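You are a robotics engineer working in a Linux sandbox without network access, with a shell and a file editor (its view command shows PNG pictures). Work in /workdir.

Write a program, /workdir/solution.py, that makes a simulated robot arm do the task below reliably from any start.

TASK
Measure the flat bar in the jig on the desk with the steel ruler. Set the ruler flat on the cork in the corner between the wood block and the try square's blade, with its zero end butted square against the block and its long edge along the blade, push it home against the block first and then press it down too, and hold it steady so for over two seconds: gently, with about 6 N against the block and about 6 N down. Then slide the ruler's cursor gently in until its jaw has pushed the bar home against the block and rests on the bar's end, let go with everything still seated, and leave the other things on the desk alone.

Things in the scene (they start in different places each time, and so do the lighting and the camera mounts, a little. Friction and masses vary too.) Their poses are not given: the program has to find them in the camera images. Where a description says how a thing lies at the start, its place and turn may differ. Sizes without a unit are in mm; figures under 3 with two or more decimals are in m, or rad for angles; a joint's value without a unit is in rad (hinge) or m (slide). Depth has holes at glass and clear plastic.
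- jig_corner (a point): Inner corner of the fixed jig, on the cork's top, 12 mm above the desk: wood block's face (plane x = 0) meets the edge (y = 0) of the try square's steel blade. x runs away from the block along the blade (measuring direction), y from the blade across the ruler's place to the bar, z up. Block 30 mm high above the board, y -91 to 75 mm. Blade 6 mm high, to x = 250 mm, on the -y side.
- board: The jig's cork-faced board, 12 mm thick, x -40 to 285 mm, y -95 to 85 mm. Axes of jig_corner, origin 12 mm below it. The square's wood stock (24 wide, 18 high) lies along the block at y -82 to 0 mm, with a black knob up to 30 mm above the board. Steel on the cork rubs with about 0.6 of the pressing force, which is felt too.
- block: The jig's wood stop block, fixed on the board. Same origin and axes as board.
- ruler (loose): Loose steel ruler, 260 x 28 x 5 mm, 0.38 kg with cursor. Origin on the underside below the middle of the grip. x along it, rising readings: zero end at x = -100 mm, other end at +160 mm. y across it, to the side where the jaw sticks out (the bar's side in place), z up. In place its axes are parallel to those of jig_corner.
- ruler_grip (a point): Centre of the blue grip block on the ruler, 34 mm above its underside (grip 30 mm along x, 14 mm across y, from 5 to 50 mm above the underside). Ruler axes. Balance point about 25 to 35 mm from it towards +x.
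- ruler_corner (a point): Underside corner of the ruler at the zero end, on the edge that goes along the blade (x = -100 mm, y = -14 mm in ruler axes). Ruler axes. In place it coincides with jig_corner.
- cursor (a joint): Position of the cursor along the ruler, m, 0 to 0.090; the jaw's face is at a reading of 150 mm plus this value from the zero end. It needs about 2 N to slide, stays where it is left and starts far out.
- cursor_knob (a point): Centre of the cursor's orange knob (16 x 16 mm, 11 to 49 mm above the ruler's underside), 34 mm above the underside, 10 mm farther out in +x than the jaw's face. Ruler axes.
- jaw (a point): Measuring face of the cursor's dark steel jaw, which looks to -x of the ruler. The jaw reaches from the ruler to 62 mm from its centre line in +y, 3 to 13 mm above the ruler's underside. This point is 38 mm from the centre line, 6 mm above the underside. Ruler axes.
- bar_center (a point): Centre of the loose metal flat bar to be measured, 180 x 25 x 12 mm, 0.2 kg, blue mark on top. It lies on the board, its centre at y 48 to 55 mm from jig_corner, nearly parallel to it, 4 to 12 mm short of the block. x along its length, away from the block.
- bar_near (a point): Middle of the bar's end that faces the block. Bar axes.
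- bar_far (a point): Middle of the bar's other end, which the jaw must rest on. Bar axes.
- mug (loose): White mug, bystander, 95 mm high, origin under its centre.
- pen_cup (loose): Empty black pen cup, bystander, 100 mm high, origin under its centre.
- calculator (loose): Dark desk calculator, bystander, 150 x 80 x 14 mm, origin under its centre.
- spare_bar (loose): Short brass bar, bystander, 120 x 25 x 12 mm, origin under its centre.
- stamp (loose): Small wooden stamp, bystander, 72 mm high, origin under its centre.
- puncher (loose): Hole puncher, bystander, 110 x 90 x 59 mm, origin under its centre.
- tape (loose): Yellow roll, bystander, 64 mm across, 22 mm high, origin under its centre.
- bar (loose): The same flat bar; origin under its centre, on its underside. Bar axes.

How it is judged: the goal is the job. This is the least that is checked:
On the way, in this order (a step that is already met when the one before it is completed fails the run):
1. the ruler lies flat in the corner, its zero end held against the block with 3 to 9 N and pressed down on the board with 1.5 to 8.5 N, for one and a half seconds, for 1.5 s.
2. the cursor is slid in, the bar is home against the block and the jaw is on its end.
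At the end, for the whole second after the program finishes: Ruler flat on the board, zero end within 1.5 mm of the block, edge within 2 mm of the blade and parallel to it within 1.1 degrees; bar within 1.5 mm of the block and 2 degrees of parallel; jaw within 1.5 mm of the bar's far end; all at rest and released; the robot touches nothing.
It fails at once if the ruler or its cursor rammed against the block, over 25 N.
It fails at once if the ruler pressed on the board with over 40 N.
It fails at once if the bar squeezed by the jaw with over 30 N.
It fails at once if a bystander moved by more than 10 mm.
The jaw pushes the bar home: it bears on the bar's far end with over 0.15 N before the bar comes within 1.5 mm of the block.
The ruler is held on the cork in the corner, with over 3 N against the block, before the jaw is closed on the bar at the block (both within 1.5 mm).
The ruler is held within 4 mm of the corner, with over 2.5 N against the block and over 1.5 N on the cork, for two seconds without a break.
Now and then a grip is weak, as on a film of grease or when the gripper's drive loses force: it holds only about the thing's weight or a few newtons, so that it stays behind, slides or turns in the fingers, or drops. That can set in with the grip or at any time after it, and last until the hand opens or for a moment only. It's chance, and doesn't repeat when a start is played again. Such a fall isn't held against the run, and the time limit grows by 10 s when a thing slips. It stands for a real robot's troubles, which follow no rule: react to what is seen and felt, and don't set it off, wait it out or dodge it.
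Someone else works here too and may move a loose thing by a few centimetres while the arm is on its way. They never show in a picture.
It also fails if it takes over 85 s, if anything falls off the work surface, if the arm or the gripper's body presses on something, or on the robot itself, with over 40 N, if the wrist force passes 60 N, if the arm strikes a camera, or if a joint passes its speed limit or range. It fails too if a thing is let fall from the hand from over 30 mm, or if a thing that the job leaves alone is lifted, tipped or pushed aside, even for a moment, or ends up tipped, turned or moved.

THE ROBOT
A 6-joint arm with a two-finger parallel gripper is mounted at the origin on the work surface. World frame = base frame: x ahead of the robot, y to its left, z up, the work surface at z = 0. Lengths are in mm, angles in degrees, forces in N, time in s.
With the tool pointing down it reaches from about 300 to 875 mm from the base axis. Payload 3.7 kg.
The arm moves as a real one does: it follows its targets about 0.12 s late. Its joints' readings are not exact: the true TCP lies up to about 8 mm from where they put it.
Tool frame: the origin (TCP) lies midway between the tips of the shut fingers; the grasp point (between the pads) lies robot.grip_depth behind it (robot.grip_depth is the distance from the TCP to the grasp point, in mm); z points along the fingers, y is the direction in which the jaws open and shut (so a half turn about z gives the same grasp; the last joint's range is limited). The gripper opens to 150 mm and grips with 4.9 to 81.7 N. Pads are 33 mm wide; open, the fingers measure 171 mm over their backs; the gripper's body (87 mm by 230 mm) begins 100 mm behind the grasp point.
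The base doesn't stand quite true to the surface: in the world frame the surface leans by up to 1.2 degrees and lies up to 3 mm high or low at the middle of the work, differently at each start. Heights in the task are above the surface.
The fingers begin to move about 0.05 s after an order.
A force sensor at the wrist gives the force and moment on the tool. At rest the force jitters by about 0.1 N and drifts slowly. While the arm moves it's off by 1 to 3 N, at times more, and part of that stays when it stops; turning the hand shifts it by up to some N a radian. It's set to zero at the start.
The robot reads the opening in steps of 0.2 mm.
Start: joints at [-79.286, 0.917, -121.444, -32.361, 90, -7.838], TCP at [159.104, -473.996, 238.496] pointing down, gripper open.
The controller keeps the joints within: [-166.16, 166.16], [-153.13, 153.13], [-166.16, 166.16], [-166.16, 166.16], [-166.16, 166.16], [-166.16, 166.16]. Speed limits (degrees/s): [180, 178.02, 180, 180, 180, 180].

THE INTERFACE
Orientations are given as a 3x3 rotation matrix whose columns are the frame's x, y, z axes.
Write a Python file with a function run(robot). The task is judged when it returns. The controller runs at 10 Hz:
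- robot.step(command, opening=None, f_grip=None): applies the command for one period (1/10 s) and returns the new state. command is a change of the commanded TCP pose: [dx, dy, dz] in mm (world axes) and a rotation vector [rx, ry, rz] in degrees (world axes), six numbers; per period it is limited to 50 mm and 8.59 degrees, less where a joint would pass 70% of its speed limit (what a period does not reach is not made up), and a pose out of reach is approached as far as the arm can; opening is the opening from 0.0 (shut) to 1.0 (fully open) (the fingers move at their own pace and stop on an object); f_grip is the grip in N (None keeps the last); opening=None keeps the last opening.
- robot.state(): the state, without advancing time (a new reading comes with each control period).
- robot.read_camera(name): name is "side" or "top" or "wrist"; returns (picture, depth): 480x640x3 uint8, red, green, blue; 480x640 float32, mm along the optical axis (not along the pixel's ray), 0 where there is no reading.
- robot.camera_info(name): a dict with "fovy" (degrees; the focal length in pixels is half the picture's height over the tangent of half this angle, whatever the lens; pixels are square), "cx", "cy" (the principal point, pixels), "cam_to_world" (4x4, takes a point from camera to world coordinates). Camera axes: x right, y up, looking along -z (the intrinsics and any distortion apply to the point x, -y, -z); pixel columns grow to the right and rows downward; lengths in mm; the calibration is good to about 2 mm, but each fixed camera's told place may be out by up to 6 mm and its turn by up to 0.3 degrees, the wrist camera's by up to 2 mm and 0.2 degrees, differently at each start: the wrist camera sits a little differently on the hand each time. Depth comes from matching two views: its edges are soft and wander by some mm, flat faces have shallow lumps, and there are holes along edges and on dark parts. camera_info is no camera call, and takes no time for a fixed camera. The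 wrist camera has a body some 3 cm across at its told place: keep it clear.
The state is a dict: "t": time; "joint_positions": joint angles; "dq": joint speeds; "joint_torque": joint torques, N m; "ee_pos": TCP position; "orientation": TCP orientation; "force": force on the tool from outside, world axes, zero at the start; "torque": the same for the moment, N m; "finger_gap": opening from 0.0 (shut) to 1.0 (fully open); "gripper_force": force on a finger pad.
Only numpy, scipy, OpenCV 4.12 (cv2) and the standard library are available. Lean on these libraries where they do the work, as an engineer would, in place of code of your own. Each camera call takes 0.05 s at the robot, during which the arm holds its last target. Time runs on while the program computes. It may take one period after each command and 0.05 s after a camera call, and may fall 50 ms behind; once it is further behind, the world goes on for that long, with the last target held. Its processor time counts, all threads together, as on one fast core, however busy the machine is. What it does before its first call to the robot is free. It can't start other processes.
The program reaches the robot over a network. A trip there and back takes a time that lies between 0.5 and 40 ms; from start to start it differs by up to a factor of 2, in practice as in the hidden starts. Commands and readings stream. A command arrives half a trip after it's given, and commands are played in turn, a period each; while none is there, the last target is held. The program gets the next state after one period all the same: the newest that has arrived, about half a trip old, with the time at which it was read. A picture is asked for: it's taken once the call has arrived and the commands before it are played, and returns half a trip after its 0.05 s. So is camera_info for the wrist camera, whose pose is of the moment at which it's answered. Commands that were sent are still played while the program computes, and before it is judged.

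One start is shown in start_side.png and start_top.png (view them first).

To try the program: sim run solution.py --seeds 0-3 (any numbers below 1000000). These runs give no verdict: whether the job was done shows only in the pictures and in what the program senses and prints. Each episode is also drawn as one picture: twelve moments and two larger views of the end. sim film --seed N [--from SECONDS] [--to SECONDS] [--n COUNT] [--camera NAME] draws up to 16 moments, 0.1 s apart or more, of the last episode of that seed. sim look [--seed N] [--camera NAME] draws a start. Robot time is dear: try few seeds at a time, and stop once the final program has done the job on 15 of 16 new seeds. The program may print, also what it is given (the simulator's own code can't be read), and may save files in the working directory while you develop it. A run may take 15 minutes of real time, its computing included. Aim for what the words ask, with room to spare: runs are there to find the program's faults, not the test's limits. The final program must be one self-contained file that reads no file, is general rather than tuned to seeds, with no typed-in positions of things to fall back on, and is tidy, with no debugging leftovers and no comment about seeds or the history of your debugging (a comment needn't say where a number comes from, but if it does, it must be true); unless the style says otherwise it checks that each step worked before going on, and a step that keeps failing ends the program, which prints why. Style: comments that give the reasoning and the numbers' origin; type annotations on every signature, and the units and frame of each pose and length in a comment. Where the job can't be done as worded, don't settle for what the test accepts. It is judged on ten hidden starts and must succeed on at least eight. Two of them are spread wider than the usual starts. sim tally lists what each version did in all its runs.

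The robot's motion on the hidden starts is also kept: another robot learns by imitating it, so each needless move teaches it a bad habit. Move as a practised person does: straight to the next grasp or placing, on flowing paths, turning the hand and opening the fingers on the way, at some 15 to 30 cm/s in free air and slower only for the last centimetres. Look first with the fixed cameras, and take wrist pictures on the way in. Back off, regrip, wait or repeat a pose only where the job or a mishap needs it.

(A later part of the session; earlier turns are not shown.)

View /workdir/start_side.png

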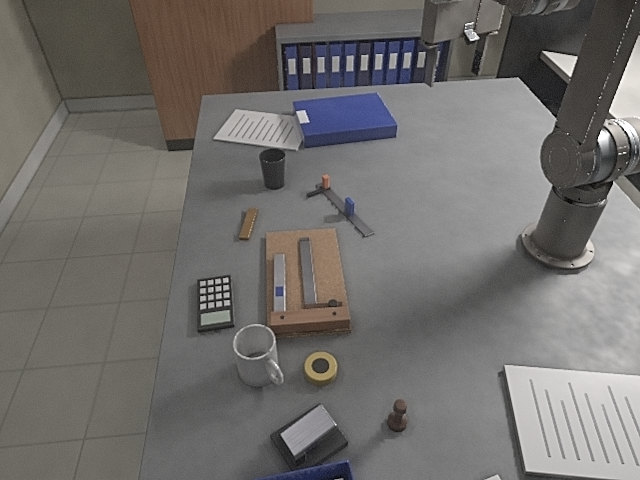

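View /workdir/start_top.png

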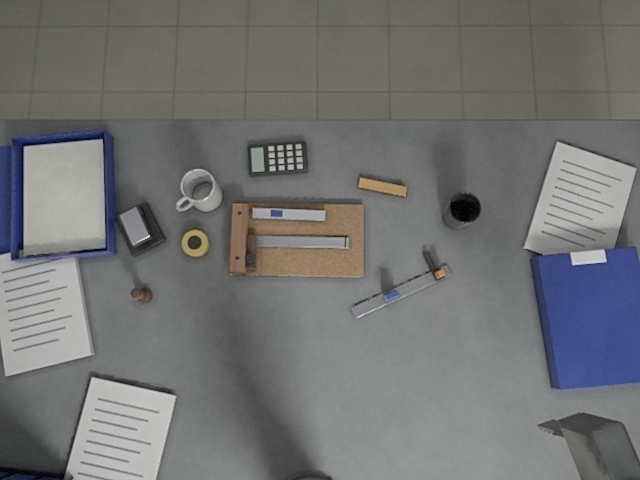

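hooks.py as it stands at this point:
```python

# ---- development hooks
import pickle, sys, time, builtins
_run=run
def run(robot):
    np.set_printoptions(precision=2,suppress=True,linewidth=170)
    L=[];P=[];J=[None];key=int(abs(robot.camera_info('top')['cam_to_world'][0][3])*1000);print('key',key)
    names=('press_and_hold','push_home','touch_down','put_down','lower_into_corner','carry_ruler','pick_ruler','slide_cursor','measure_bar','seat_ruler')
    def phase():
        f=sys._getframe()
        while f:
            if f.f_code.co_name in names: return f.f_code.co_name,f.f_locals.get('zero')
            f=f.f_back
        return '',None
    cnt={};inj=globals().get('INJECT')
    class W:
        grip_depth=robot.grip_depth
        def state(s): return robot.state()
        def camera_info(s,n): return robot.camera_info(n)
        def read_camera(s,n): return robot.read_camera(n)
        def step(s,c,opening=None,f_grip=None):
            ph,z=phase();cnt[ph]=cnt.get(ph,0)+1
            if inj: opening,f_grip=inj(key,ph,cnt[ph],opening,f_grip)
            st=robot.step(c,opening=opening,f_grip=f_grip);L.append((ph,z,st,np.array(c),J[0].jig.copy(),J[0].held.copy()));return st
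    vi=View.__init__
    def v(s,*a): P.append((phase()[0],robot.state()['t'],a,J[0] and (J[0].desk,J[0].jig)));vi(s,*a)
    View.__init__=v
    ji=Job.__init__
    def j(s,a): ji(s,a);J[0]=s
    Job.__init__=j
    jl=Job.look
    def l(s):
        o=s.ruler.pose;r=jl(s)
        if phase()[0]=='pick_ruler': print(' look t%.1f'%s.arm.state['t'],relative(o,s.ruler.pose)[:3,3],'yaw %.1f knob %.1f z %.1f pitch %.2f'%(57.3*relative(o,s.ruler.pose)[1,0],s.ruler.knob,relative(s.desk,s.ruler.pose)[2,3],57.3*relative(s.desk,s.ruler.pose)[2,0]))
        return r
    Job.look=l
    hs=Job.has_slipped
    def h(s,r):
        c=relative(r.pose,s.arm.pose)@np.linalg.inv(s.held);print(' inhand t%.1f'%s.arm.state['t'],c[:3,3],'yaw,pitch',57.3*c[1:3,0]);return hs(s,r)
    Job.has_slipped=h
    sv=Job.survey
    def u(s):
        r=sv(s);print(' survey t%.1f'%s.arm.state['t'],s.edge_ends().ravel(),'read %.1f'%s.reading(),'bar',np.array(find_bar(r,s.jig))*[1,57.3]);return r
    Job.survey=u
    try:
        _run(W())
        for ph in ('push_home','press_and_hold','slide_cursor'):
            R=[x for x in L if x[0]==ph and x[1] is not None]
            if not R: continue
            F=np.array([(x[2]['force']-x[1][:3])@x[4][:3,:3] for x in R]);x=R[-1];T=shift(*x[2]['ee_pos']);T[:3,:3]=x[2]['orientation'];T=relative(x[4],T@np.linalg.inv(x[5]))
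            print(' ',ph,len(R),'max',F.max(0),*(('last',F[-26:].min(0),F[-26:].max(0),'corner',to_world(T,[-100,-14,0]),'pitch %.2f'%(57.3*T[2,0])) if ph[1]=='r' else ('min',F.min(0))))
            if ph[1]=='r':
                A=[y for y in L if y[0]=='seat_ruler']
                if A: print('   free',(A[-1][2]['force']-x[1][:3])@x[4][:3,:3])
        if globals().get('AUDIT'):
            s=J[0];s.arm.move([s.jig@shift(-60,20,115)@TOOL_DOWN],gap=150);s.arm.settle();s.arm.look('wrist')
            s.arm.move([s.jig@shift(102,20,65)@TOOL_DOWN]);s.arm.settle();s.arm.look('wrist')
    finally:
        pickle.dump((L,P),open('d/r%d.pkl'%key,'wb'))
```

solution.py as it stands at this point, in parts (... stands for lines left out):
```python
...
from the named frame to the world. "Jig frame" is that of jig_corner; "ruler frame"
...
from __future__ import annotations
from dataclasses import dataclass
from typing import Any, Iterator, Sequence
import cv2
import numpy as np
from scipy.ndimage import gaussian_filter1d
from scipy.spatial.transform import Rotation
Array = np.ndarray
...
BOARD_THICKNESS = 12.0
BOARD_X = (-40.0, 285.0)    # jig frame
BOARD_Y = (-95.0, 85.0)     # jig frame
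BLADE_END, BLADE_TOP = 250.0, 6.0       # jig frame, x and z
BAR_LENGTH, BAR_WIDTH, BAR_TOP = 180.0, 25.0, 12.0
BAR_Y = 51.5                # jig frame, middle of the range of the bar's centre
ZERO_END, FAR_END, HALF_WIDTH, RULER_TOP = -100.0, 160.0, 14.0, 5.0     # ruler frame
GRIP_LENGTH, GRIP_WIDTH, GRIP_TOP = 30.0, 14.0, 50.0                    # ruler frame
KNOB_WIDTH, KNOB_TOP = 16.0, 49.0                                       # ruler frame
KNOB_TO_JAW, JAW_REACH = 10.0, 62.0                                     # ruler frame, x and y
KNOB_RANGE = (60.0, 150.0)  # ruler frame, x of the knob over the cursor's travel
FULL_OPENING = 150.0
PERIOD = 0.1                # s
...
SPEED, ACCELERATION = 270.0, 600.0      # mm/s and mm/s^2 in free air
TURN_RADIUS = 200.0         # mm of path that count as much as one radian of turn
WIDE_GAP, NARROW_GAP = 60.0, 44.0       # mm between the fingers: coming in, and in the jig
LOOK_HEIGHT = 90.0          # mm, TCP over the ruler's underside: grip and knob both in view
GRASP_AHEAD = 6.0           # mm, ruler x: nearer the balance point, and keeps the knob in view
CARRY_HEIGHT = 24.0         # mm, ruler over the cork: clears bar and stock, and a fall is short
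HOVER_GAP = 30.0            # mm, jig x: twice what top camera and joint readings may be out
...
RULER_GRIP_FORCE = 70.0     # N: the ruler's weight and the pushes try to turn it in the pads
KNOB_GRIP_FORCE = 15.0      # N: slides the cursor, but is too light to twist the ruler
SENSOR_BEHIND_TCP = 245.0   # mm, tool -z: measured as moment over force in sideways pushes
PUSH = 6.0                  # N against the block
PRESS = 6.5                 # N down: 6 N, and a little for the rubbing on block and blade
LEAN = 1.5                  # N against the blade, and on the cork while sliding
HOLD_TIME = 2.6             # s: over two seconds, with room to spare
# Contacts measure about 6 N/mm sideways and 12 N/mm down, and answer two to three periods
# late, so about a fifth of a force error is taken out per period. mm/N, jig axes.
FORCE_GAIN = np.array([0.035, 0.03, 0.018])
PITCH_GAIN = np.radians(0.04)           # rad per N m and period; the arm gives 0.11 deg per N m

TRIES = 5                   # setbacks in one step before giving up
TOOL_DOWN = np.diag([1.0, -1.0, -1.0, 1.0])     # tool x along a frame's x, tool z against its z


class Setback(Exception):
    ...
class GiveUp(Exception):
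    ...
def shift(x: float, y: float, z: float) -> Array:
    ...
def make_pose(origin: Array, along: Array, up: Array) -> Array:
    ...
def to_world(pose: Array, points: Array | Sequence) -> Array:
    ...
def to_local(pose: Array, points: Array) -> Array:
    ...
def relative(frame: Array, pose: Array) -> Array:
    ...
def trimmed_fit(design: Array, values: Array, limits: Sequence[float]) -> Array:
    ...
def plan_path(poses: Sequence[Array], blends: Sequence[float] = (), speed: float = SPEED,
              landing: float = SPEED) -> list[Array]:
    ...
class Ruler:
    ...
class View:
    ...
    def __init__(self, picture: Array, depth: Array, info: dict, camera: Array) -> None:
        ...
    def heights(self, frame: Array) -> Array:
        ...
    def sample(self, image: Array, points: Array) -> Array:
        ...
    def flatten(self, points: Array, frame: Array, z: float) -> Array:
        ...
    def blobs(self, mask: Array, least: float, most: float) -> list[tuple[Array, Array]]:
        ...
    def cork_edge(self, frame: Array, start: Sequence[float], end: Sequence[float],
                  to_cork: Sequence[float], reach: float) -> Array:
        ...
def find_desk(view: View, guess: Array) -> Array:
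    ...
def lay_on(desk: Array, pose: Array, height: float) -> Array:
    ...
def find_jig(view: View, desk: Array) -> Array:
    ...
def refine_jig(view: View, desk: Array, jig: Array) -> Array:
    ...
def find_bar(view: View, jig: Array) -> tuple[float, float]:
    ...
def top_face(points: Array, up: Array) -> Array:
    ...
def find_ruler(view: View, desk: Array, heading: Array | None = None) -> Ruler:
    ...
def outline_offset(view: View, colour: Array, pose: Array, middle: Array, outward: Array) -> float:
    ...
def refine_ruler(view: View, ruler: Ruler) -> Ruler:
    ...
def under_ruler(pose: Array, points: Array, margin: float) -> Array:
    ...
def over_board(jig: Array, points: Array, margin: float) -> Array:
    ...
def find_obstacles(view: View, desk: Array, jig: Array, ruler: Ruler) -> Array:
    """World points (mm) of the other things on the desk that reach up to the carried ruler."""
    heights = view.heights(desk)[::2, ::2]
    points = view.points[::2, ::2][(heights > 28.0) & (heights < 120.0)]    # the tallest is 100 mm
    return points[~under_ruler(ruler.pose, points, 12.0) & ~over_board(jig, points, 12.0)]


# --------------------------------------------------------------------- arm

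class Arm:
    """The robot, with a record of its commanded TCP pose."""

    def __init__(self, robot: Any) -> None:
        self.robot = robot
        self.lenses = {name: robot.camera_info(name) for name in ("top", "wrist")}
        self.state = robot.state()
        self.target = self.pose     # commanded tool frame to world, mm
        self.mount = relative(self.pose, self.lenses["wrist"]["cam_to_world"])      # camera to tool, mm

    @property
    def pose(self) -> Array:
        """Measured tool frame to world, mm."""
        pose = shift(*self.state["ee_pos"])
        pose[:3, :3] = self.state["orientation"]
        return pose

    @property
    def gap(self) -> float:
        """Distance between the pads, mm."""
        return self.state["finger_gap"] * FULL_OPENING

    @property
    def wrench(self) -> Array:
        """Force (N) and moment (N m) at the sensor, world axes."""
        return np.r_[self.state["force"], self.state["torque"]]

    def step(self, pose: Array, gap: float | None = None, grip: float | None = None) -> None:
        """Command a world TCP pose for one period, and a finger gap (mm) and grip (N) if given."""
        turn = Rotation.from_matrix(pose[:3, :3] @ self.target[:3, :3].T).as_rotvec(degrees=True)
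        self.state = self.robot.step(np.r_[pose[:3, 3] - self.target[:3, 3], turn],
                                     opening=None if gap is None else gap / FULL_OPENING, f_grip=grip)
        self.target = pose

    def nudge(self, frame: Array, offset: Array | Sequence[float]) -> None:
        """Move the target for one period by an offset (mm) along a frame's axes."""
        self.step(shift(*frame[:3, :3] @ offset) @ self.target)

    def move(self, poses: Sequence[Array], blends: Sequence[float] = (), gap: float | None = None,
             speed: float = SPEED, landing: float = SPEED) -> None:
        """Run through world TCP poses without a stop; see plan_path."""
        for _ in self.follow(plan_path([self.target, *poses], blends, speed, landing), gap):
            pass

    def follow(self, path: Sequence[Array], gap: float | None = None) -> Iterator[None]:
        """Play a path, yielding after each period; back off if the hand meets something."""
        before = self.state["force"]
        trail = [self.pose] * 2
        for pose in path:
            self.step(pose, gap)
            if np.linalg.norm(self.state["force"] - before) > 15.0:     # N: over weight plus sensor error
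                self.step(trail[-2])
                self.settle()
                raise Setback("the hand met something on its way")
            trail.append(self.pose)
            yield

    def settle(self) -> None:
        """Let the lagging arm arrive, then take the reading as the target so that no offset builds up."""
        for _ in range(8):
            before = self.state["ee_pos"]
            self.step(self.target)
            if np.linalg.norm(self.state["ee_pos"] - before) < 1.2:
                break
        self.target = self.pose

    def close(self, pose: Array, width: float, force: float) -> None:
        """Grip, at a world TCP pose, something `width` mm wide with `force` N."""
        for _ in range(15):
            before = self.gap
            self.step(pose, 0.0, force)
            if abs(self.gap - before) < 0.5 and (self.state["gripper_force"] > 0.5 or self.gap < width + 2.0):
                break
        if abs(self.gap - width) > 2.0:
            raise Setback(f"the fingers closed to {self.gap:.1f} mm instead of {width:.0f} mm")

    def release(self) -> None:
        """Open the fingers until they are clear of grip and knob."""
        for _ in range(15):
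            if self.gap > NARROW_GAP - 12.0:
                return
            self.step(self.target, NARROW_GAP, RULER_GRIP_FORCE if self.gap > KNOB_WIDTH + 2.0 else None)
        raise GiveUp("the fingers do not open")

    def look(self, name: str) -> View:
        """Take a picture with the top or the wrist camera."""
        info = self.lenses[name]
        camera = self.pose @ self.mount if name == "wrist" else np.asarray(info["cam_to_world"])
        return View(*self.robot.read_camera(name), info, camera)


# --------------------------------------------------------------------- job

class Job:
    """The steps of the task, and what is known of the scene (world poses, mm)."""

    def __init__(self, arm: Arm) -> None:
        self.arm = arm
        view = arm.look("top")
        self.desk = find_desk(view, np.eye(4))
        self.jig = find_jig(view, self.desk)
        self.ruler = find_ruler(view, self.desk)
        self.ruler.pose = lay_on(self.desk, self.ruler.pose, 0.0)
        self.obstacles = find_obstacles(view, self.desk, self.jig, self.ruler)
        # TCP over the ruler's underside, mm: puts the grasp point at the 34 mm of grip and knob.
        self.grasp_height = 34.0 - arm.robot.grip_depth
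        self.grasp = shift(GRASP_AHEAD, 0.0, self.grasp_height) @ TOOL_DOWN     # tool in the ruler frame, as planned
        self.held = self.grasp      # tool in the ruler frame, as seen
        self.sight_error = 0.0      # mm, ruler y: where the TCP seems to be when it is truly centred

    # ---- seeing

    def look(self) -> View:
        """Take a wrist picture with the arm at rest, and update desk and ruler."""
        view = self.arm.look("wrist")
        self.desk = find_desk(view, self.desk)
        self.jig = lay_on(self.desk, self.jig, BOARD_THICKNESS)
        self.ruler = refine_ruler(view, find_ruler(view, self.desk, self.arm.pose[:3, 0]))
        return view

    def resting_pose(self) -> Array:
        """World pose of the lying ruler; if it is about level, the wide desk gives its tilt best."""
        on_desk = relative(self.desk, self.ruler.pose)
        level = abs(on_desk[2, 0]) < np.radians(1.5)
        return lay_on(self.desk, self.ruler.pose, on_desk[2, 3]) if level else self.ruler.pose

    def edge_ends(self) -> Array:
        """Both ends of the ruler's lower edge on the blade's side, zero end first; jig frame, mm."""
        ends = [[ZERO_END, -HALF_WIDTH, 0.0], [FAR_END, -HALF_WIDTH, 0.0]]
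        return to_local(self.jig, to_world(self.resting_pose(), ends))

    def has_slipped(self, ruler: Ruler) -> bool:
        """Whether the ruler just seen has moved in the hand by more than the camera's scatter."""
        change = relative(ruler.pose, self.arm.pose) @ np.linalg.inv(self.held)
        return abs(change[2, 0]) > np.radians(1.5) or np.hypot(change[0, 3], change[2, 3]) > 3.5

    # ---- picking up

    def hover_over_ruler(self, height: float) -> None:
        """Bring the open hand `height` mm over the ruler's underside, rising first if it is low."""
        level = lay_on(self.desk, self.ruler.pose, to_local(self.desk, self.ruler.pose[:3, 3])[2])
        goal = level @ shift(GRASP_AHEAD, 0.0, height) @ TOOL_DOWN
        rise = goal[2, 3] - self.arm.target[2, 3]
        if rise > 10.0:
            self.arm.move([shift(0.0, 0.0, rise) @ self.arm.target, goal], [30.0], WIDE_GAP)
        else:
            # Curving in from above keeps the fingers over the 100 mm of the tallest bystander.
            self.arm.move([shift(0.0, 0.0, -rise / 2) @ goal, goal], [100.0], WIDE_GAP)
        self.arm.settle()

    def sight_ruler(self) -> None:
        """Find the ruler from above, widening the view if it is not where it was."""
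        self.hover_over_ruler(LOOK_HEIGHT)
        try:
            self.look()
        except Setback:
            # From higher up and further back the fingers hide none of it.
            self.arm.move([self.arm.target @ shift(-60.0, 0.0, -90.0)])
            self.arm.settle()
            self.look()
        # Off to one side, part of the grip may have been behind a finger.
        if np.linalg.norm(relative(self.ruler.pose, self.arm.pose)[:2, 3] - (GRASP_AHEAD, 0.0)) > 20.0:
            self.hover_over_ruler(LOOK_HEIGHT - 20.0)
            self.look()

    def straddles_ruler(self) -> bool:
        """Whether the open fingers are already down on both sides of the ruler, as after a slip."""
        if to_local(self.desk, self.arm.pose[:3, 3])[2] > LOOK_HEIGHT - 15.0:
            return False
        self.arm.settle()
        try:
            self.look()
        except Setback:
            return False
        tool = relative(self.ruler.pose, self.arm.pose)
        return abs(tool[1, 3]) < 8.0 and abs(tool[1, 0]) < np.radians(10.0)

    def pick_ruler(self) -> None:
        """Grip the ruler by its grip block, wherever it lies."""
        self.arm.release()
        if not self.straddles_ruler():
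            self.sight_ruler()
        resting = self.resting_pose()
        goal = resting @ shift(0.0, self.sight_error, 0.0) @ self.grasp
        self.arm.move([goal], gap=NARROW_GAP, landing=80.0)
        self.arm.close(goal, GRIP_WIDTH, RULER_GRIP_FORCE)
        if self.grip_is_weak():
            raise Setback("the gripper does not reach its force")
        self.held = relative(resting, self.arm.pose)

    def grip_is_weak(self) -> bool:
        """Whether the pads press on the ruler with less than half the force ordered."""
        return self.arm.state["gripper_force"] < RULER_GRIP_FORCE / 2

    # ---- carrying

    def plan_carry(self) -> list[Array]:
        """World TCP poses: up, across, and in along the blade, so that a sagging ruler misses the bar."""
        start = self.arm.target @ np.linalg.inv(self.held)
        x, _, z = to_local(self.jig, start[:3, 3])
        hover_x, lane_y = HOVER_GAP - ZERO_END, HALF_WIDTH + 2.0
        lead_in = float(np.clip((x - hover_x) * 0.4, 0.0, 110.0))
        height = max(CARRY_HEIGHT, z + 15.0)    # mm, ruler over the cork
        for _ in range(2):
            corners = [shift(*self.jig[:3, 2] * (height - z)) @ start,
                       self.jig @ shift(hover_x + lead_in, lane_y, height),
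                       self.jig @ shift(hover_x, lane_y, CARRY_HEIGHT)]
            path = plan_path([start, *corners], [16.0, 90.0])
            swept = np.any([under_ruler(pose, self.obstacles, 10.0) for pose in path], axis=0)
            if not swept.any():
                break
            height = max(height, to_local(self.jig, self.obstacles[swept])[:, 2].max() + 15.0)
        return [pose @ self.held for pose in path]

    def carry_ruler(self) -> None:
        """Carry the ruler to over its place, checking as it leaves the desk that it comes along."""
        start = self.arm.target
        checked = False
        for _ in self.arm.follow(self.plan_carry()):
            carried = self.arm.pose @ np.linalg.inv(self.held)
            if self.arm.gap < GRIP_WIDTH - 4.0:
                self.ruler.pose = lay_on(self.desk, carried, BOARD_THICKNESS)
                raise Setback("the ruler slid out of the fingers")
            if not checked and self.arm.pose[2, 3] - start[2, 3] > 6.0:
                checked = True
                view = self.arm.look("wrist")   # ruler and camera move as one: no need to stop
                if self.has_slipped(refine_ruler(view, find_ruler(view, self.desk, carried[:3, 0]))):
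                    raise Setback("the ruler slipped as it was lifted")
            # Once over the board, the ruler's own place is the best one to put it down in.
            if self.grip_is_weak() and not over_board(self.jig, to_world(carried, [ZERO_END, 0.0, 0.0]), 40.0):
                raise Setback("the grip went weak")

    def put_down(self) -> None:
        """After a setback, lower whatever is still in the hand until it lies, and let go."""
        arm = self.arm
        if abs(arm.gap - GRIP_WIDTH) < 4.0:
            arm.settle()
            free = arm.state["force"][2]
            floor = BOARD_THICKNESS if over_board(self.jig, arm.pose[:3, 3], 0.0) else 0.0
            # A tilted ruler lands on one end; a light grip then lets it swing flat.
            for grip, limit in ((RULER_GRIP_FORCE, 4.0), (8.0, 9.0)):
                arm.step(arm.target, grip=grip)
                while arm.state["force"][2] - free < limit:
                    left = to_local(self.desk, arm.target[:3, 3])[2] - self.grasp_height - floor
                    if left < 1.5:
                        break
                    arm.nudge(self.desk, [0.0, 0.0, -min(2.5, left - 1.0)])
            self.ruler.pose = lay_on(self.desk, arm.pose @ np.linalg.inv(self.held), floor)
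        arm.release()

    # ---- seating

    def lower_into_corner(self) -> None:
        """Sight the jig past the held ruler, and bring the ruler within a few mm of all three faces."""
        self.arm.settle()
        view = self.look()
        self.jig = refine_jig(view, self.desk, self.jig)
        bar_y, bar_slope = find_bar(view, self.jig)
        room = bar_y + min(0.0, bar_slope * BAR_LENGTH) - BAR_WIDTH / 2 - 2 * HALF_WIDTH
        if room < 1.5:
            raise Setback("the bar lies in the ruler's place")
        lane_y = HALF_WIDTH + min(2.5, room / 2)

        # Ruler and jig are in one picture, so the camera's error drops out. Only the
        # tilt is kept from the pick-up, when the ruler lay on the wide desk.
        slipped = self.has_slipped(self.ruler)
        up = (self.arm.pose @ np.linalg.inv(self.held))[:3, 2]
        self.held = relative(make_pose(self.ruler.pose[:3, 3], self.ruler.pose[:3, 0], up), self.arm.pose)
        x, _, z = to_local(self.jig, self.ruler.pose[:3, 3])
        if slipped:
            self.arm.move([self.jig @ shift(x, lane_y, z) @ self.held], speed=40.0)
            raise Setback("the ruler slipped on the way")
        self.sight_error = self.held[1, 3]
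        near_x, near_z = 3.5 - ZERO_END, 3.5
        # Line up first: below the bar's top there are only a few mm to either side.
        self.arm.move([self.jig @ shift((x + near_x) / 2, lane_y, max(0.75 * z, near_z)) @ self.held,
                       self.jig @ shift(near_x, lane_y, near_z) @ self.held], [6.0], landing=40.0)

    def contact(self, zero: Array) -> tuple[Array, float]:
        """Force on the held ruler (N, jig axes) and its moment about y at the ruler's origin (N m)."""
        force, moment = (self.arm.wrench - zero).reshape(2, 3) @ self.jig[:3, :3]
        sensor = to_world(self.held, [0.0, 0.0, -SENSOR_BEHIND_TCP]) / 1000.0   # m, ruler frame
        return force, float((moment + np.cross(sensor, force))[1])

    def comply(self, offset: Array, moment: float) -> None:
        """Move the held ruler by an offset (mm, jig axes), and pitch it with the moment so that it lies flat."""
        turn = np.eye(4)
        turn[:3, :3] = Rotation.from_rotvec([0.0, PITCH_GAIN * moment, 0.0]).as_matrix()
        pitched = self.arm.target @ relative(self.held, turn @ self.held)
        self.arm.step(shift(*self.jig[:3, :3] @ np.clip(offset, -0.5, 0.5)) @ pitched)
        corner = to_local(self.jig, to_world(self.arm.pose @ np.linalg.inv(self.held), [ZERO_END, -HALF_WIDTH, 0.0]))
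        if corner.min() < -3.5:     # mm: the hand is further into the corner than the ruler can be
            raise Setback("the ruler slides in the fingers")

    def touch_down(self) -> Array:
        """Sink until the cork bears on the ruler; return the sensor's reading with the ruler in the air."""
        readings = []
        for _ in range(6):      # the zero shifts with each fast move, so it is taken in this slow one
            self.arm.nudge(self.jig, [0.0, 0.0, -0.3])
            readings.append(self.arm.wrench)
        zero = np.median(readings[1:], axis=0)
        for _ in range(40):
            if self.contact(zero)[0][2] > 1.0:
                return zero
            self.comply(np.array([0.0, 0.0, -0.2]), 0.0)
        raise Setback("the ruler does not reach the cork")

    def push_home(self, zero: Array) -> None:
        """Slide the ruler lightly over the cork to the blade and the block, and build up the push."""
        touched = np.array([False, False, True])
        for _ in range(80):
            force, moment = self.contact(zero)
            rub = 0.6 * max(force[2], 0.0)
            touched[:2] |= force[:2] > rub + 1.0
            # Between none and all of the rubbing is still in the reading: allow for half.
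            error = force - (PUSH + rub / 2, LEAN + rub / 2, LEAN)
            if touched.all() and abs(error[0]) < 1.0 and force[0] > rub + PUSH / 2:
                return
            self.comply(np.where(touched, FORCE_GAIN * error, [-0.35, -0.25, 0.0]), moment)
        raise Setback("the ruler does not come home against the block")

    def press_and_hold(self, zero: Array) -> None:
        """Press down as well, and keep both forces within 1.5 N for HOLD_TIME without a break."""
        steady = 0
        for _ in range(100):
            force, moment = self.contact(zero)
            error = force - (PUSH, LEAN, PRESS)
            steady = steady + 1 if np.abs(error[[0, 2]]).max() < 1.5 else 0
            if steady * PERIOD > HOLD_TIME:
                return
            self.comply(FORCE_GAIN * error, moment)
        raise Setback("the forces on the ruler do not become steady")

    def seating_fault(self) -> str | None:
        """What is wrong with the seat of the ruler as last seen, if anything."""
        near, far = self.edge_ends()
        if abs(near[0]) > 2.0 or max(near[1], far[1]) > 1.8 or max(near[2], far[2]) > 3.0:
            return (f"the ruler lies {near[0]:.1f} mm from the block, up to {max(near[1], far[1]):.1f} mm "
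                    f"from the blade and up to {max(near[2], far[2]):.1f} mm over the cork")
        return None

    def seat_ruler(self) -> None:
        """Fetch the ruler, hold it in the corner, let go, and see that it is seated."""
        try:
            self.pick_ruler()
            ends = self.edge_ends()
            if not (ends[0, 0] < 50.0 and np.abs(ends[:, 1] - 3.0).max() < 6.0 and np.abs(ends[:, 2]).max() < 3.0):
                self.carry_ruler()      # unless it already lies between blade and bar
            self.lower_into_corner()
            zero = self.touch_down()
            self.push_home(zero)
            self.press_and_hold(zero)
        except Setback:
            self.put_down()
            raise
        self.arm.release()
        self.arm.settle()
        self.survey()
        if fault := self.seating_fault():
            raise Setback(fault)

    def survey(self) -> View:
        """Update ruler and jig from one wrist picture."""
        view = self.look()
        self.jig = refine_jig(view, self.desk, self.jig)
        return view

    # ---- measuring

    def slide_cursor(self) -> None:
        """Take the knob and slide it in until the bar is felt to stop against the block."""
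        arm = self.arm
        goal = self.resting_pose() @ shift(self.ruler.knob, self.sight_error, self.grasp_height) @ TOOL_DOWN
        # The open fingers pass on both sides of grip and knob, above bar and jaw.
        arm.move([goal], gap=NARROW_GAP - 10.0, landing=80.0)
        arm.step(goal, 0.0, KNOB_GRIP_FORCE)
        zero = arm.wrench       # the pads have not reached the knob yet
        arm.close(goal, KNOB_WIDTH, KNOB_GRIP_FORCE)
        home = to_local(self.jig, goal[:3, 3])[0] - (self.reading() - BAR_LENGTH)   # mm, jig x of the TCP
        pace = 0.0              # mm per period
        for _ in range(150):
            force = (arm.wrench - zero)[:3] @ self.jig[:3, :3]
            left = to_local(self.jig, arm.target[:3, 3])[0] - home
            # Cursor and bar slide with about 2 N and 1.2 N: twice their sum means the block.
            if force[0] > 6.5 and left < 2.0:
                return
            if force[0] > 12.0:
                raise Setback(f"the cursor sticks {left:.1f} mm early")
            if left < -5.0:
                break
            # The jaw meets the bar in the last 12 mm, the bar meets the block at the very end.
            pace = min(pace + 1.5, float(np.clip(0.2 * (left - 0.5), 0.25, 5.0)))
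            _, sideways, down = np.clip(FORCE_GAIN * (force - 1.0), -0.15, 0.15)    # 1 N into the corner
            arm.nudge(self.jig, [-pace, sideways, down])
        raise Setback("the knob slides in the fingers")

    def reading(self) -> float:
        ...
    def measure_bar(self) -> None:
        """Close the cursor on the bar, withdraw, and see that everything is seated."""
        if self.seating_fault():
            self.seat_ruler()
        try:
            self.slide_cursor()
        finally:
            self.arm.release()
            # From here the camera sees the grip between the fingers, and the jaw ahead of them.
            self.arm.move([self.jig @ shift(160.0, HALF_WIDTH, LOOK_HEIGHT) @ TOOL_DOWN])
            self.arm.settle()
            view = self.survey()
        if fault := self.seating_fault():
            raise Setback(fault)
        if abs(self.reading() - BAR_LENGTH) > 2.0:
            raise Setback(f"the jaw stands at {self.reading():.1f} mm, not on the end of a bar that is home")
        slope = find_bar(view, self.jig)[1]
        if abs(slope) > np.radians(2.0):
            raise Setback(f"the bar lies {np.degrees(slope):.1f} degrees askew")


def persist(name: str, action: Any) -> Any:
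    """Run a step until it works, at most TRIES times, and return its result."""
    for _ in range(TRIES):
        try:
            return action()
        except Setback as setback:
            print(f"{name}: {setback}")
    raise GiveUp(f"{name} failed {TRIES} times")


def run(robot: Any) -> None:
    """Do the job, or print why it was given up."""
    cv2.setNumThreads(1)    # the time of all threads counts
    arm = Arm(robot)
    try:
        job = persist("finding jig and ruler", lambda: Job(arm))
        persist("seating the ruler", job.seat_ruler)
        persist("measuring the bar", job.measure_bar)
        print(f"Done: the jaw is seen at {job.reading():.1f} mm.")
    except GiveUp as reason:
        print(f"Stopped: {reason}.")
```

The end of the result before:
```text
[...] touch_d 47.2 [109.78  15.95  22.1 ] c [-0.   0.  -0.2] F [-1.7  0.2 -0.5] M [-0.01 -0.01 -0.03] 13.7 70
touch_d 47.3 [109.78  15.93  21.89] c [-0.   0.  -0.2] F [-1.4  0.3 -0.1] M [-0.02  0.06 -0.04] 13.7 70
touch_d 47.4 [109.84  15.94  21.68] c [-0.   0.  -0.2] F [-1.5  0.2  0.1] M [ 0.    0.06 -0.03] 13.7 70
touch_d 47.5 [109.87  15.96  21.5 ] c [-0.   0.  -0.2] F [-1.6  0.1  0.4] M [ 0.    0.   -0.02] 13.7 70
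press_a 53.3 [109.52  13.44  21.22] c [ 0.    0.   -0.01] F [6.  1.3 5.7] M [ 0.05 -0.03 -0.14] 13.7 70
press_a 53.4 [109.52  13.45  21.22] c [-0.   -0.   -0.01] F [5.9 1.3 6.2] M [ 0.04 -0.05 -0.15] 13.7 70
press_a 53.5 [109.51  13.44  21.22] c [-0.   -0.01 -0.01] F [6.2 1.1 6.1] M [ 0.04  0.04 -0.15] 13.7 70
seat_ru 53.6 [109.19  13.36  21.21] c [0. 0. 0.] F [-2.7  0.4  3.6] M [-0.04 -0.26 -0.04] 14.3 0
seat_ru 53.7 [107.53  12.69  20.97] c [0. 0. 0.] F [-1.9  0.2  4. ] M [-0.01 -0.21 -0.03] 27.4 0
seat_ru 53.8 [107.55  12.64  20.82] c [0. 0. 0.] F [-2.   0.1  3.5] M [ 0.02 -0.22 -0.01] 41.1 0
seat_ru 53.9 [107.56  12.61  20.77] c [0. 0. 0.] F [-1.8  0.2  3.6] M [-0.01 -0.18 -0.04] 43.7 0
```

```bash
cd /workdir; cat p1.py - > p2.py <<'E'
rep("PITCH_GAIN = np.radians(0.04)           # rad","TURN_GAIN = np.radians(0.05)            # rad")
between('    def contact(','        corner = to_local','''    def contact(self, zero: Array) -> tuple[Array, Array]:
        """Force (N) on the held ruler and moment (N m) about its origin, jig axes; `zero` is the free reading."""
        force, moment = (self.arm.wrench - zero).reshape(2, 3) @ self.jig[:3, :3]
        sensor = to_world(self.held, [0.0, 0.0, -SENSOR_BEHIND_TCP]) / 1000.0   # m, ruler frame
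        return force, moment + np.cross(sensor, force)

    def comply(self, offset: Array, moment: Array) -> None:
        """Move the held ruler by an offset (mm, jig axes), turning with the moment so that it lies flat and square."""
        turn = np.eye(4)
        turn[:3, :3] = Rotation.from_rotvec(TURN_GAIN * moment * (0.0, 1.0, 1.0)).as_matrix()
        turned = self.arm.target @ relative(self.held, turn @ self.held)
        self.arm.step(shift(*self.jig[:3, :3] @ np.clip(offset, -0.5, 0.5)) @ turned)
''')
between('        readings = []','    def push_home','''        readings = []
        for count in range(45):
            self.comply(np.array([0.0, 0.0, -0.3 if count < 7 else -0.2]), np.zeros(3))
            readings.append(self.arm.wrench)
            if count >= 7:
                # The sensor creeps for a second after a fast move, so the zero is taken as late
                # as can be: just before the last two periods, in which the touch may have begun.
                zero = np.median(readings[-7:-2], axis=0)
                if self.contact(zero)[0][2] > 1.3:
                    return zero
        raise Setback("the ruler does not reach the cork")

''')
rep('''        touched = np.array([False, False, True])
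''','''        touched = np.array([False, False, True])
        self.arm.nudge(self.jig, [0.0, 0.0, SLACK])
''')
rep('''        steady = 0
''','''        steady = 0
        self.arm.nudge(self.jig, [0.0, 0.0, -SLACK])
''')
rep('''
TRIES =''','''SLACK = 0.4                 # mm: half of what joint friction swallows when the arm reverses

TRIES =''')
rep("near_x, near_z = 3.5 -","near_x, near_z = 5.5 -")
between('    def seating_fault','    def seat_ruler','')
between('        self.survey()\n        if fault','    # ---- measuring','''        self.check_seat()

    def check_seat(self) -> View:
        """See in one wrist picture that the released ruler lies in the corner."""
        self.seated = False
        view = self.look()
        self.jig = refine_jig(view, self.desk, self.jig)
        ends = self.edge_ends()
        # The zero end is hidden, but the far end lies next to the blade's end, which marks x.
        length = FAR_END - ZERO_END
        end = view.cork_edge(self.jig, (length, 4.0, RULER_TOP), (length, 24.0, RULER_TOP), (1.0, 0.0, 0.0), 4.0)
        # If the knob hides that too, the grip tells, though only to within 2 mm.
        from_block = np.median(end[:, 0]) - length if len(end) >= 10 else ends[0, 0] - 2.0
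        _, from_blade, over_cork = ends.max(axis=0)
        if from_block > 1.2 or from_blade > 1.7 or over_cork > 2.5:
            raise Setback(f"the ruler lies {from_block:.1f} mm from the block, {from_blade:.1f} mm "
                          f"from the blade and {over_cork:.1f} mm over the cork")
        self.seated = True
        return view

''')
rep('''        self.sight_error = 0.0 ''','''        self.seated = False         # whether the ruler was last seen lying in the corner
        self.sight_error = 0.0 ''')
between('        goal = self.resting_pose() @ shift(self.ruler.knob','def persist','''        # A hair towards the blade, so that the closing fingers cannot draw the ruler off it.
        goal = self.resting_pose() @ shift(self.ruler.knob, self.sight_error - 0.3, self.grasp_height) @ TOOL_DOWN
        # The open fingers pass on both sides of grip and knob, above bar and jaw.
        arm.move([goal], gap=NARROW_GAP - 10.0, landing=80.0)
        arm.step(goal, 0.0, KNOB_GRIP_FORCE)
        zero = arm.wrench       # the pads have not reached the knob yet
        arm.close(goal, KNOB_WIDTH, KNOB_GRIP_FORCE)
        left = self.jaw_position() - BAR_LENGTH     # mm to go
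        pace = 0.0              # mm per period
        sliding = [2.0]         # N: the cursor's nominal friction, then what is felt on the way
        while left > -5.0:
            force = (arm.wrench - zero)[:3] @ self.jig[:3, :3]
            if force[0] > 12.0 and left > 2.5:
                raise Setback(f"the cursor sticks {left:.1f} mm early")
            if left > 2.5:
                sliding.append(force[0])
            elif force[0] > np.median(sliding[-5:]) + 3.5:      # N: three times the bar's friction
                return
            # The jaw meets the bar in the last 12 mm, the bar meets the block at the very end.
            pace = min(pace + 1.5, float(np.clip(0.17 * left, 0.25, 5.0)))
            # Keep between 0 and 4 N on blade and cork; the sensor is no surer than that here.
            _, sideways, up = np.clip(FORCE_GAIN * (force - np.clip(force, 0.0, 4.0)), -0.15, 0.15)
            arm.nudge(self.jig, [-pace, sideways, up])
            left -= pace
        raise Setback("the knob slides in the fingers")

    def jaw_position(self) -> float:
        """Jig x (mm) of the jaw's face, as last seen."""
        return to_local(self.jig, to_world(self.ruler.pose, [self.ruler.knob - KNOB_TO_JAW, 0.0, 0.0]))[0]

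    def measure_bar(self) -> None:
        """Close the cursor on the bar, withdraw, and see that everything is seated."""
        if not self.seated:
            self.seat_ruler()
        try:
            self.slide_cursor()
        except Setback:
            self.arm.release()
            self.arm.move([self.jig @ shift(-ZERO_END + 20.0, HALF_WIDTH, 2 * self.grasp_height) @ TOOL_DOWN])
            self.arm.settle()
            self.check_seat()
            raise
        self.arm.release()
        # From here the camera sees the grip between the fingers, and the jaw ahead of them.
        self.arm.move([self.jig @ shift(160.0, HALF_WIDTH, LOOK_HEIGHT) @ TOOL_DOWN])
        self.arm.settle()
        view = self.check_seat()
        # With the bar between them, a jaw at the bar's length from the block leaves no gap at either end.
        if abs(self.jaw_position() - BAR_LENGTH) > 2.0:
            raise Setback(f"the jaw stands {self.jaw_position():.1f} mm from the block")
        slope = find_bar(view, self.jig)[1]
        if abs(slope) > np.radians(2.0):
            raise Setback(f"the bar lies {np.degrees(slope):.1f} degrees askew")


''')
rep("is seen at {job.reading():.1f} mm.","rests on the bar, {job.jaw_position():.0f} mm from the block.")
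open('solution.py','w').write(s)
s=open('hooks.py').read()
between('    sv=Job.survey','    try:\n        _run','''    sv=Job.check_seat
    def u(s):
        r=sv(s);e=r.cork_edge(s.jig,(260,4,5),(260,24,5),(1.,0,0),4.)
        print(' survey t%.1f'%s.arm.state['t'],s.edge_ends().ravel(),'end',len(e) and round(np.median(e[:,0]),2),'jaw %.1f'%s.jaw_position(),'bar',np.array(find_bar(r,s.jig))*[1,57.3]);return r
    Job.check_seat=u
''')
open('hooks.py','w').write(s)
E
python3 p2.py; (cat solution.py; echo AUDIT=1; cat hooks.py) > dev.py; sim run dev.py --seeds 1-5
```

```text
seed 1: ran (29.69 s)
  peaks (forces smoothed over 0.04 s; joint_speed as a share of its limit): {'wrist_N': 8.11, 'joint_speed': 0.23}
  printed:
    key 387523
     look t2.3 [12.78  8.56 11.39] yaw 1.1 knob 122.4 z -0.2 pitch -0.06
     inhand t4.0 [-0.46 -2.75 -0.25] yaw,pitch [0.17 0.38]
     inhand t6.5 [-0.29 -2.88  0.1 ] yaw,pitch [0.19 0.18]
     survey t18.8 [  1.69   0.11  -0.06 261.69  -0.02  -0.06] end 259.6 jaw 213.8 bar [51.14 -0.42]
     survey t25.1 [  1.76   0.34  -0.09 261.76  -0.35  -0.09] end 259.85 jaw 180.3 bar [50.46 -0.17]
    Done: the jaw rests on the bar, 180 mm from the block.
      push_home 21 max [5.22 4.31 5.46] min [-0.48 -1.17 -0.61]
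      press_and_hold 74 max [7.81 3.11 7.29] last [5.45 0.06 5.45] [6.28 1.73 7.29] corner [ 1.23  0.05 -0.19] pitch -0.06
       free [ 0.1  -0.08  3.6 ]
      slide_cursor 39 max [5.67 4.31 5.09] min [-1.01 -1.63 -2.04]
seed 2: ran (30.2 s)
  peaks (forces smoothed over 0.04 s; joint_speed as a share of its limit): {'wrist_N': 9.4, 'joint_speed': 0.27}; upsets: ['ruler was moved 19 mm at 1.8 s']
  printed:
    key 373535
     look t2.6 [ 8.71 17.58  0.1 ] yaw -1.0 knob 126.0 z -0.1 pitch 0.00
     inhand t4.3 [-0.05 -1.16  0.31] yaw,pitch [0.09 0.06]
     inhand t6.3 [-0.13 -1.23  0.28] yaw,pitch [0.16 0.08]
     survey t16.3 [  1.56  -0.26  -0.26 261.56  -0.57  -0.26] end 259.76 jaw 217.4 bar [55.46 -1.56]
     survey t22.4 [  1.58  -0.77  -0.24 261.58  -0.33  -0.24] end 259.96 jaw 180.9 bar [58.52 -2.73]
    measuring the bar: the bar lies -2.7 degrees askew
     survey t25.8 [  1.84  -1.03  -0.19 261.84  -0.33  -0.19] end 260.27 jaw 180.8 bar [53.04 -0.78]
    Done: the jaw rests on the bar, 181 mm from the block.
      push_home 21 max [5.85 5.51 5.53] min [ 0.41 -1.33 -0.44]
      press_and_hold 49 max [8.21 2.34 6.09] last [5.71 0.5  5.  ] [6.5  1.23 6.09] corner [ 1.02  0.   -0.2 ] pitch -0.08
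       free [0.08 0.06 3.56]
      slide_cursor 49 max [6.23 5.14 6.94] min [-0.88 -2.63 -2.9 ]
seed 3: ran (26.63 s)
  peaks (forces smoothed over 0.04 s; joint_speed as a share of its limit): {'wrist_N': 11.83, 'joint_speed': 0.27}; upsets: ['ruler was moved 25 mm at 1.4 s']
  printed:
    key 367101
     look t2.8 [-21.02   0.25   3.08] yaw -1.2 knob 135.4 z -0.2 pitch -0.06
     look t3.6 [ 0.03 -0.05 -0.14] yaw 0.0 knob 135.3 z -0.2 pitch 0.01
     inhand t5.1 [ 0.09 -1.67  0.19] yaw,pitch [0.01 0.18]
     inhand t7.0 [-0.02 -1.71  0.17] yaw,pitch [0.09 0.15]
     survey t16.2 [  1.63  -0.12  -0.06 261.63  -0.43  -0.06] end 0 jaw 228.5 bar [50.59  1.15]
     survey t22.3 [  1.89  -0.76   0.19 261.89  -0.6    0.19] end 260.05 jaw 180.7 bar [53.77  0.09]
    Done: the jaw rests on the bar, 181 mm from the block.
      push_home 16 max [5.58 1.57 5.26] min [ 0.25 -1.31  0.53]
      press_and_hold 46 max [7.83 1.18 6.29] last [5.62 0.23 5.02] [6.74 1.18 6.29] corner [ 1.23 -0.57 -0.36] pitch -0.04
       free [0.16 0.46 3.8 ]
      slide_cursor 36 max [ 7.42  2.81 11.21] min [-0.32 -1.01 -2.3 ]
seed 4: ran (26.77 s)
  peaks (forces smoothed over 0.04 s; joint_speed as a share of its limit): {'wrist_N': 10.76, 'joint_speed': 0.25}
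  printed:
    key 384048
     look t2.6 [ 9.68  0.03 10.01] yaw 0.5 knob 125.2 z -0.2 pitch -0.05
     inhand t4.2 [-0.47 -0.06  0.39] yaw,pitch [-0.57  0.16]
     inhand t6.0 [-0.45 -1.21  0.4 ] yaw,pitch [-0.41  0.12]
     survey t16.0 [  1.97   0.68  -0.18 261.96  -0.77  -0.18] end 259.81 jaw 217.1 bar [51.88 -1.03]
     survey t22.4 [  2.04   0.28  -0.04 262.04  -0.91  -0.04] end 259.94 jaw 180.6 bar [50.14 -0.52]
    Done: the jaw rests on the bar, 181 mm from the block.
      push_home 25 max [5.19 3.97 4.09] min [ 0.34 -1.11 -0.11]
      press_and_hold 46 max [8.09 3.01 6.55] last [5.47 0.33 5.14] [6.24 1.2  6.4 ] corner [ 1.69 -0.28 -0.31] pitch -0.11
       free [ 0.33 -0.23  3.89]
      slide_cursor 40 max [6.88 4.55 6.81] min [-0.59 -1.04 -3.2 ]
seed 5: ran (52.62 s)
  peaks (forces smoothed over 0.04 s; joint_speed as a share of its limit): {'wrist_N': 10.06, 'joint_speed': 0.32}
  printed:
    key 378933
     look t2.5 [8.4  4.18 5.25] yaw 1.3 knob 126.9 z -0.1 pitch -0.00
     inhand t4.2 [-0.22 -0.96  0.1 ] yaw,pitch [0.06 0.04]
     inhand t6.4 [-0.27 -0.88  0.24] yaw,pitch [ 0.04 -0.08]
     survey t16.3 [  0.47  -0.69  -0.1  260.47  -0.13  -0.1 ] end 259.47 jaw 217.0 bar [53.43 -1.71]
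     survey t22.5 [  0.72  -0.76   0.4  260.72  -0.71   0.4 ] end 259.99 jaw 180.3 bar [61.16 -4.45]
    measuring the bar: the bar lies -4.4 degrees askew
    measuring the bar: the bar is not seen in its place
     survey t28.9 [  0.78  -0.74   0.04 260.78  -0.59   0.04] end 259.91 jaw 180.5 bar [60.13 -4.02]
    measuring the bar: the bar lies -4.0 degrees askew
    measuring the bar: the ruler lies -0.1 mm from the block, 58.9 mm from the blade and -1.7 mm over the cork
     look t33.4 [ 26.87 -25.48   1.33] yaw 16.1 knob 89.0 z 12.3 pitch -0.20
     look t34.3 [-0.02  0.28 -0.32] yaw -0.0 knob 89.0 z 12.0 pitch -0.01
     inhand t35.6 [-0.08 -0.13  0.12] yaw,pitch [-0.02 -0.1 ]
     survey t44.8 [  0.48  -0.81   0.02 260.47   0.09   0.02] end 259.77 jaw 179.6 bar [52.25 -1.18]
    measuring the bar: the bar is not seen in its place
    Stopped: measuring the bar failed 5 times.
      push_home 45 max [6.55 5.48 5.69] min [ 0.01 -1.36 -0.6 ]
      press_and_hold 94 max [8.36 2.35 8.45] last [5.92 0.67 5.2 ] [7.45 1.5  6.27] corner [ 0.33 -0.46  0.1 ] pitch -0.05
       free [0.13 0.2  3.79]
      slide_cursor 81 max [6.41 3.23 7.4 ] min [-1.05 -1.47 -2.91]
seed 1 drawn, picture: /workdir/pics/film_21_1.png
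seed 2 drawn, picture: /workdir/pics/film_21_2.png
seed 3 drawn, picture: /workdir/pics/film_21_3.png
seed 4 drawn, picture: /workdir/pics/film_21_4.png
seed 5 drawn, picture: /workdir/pics/film_21_5.png
5 run
```

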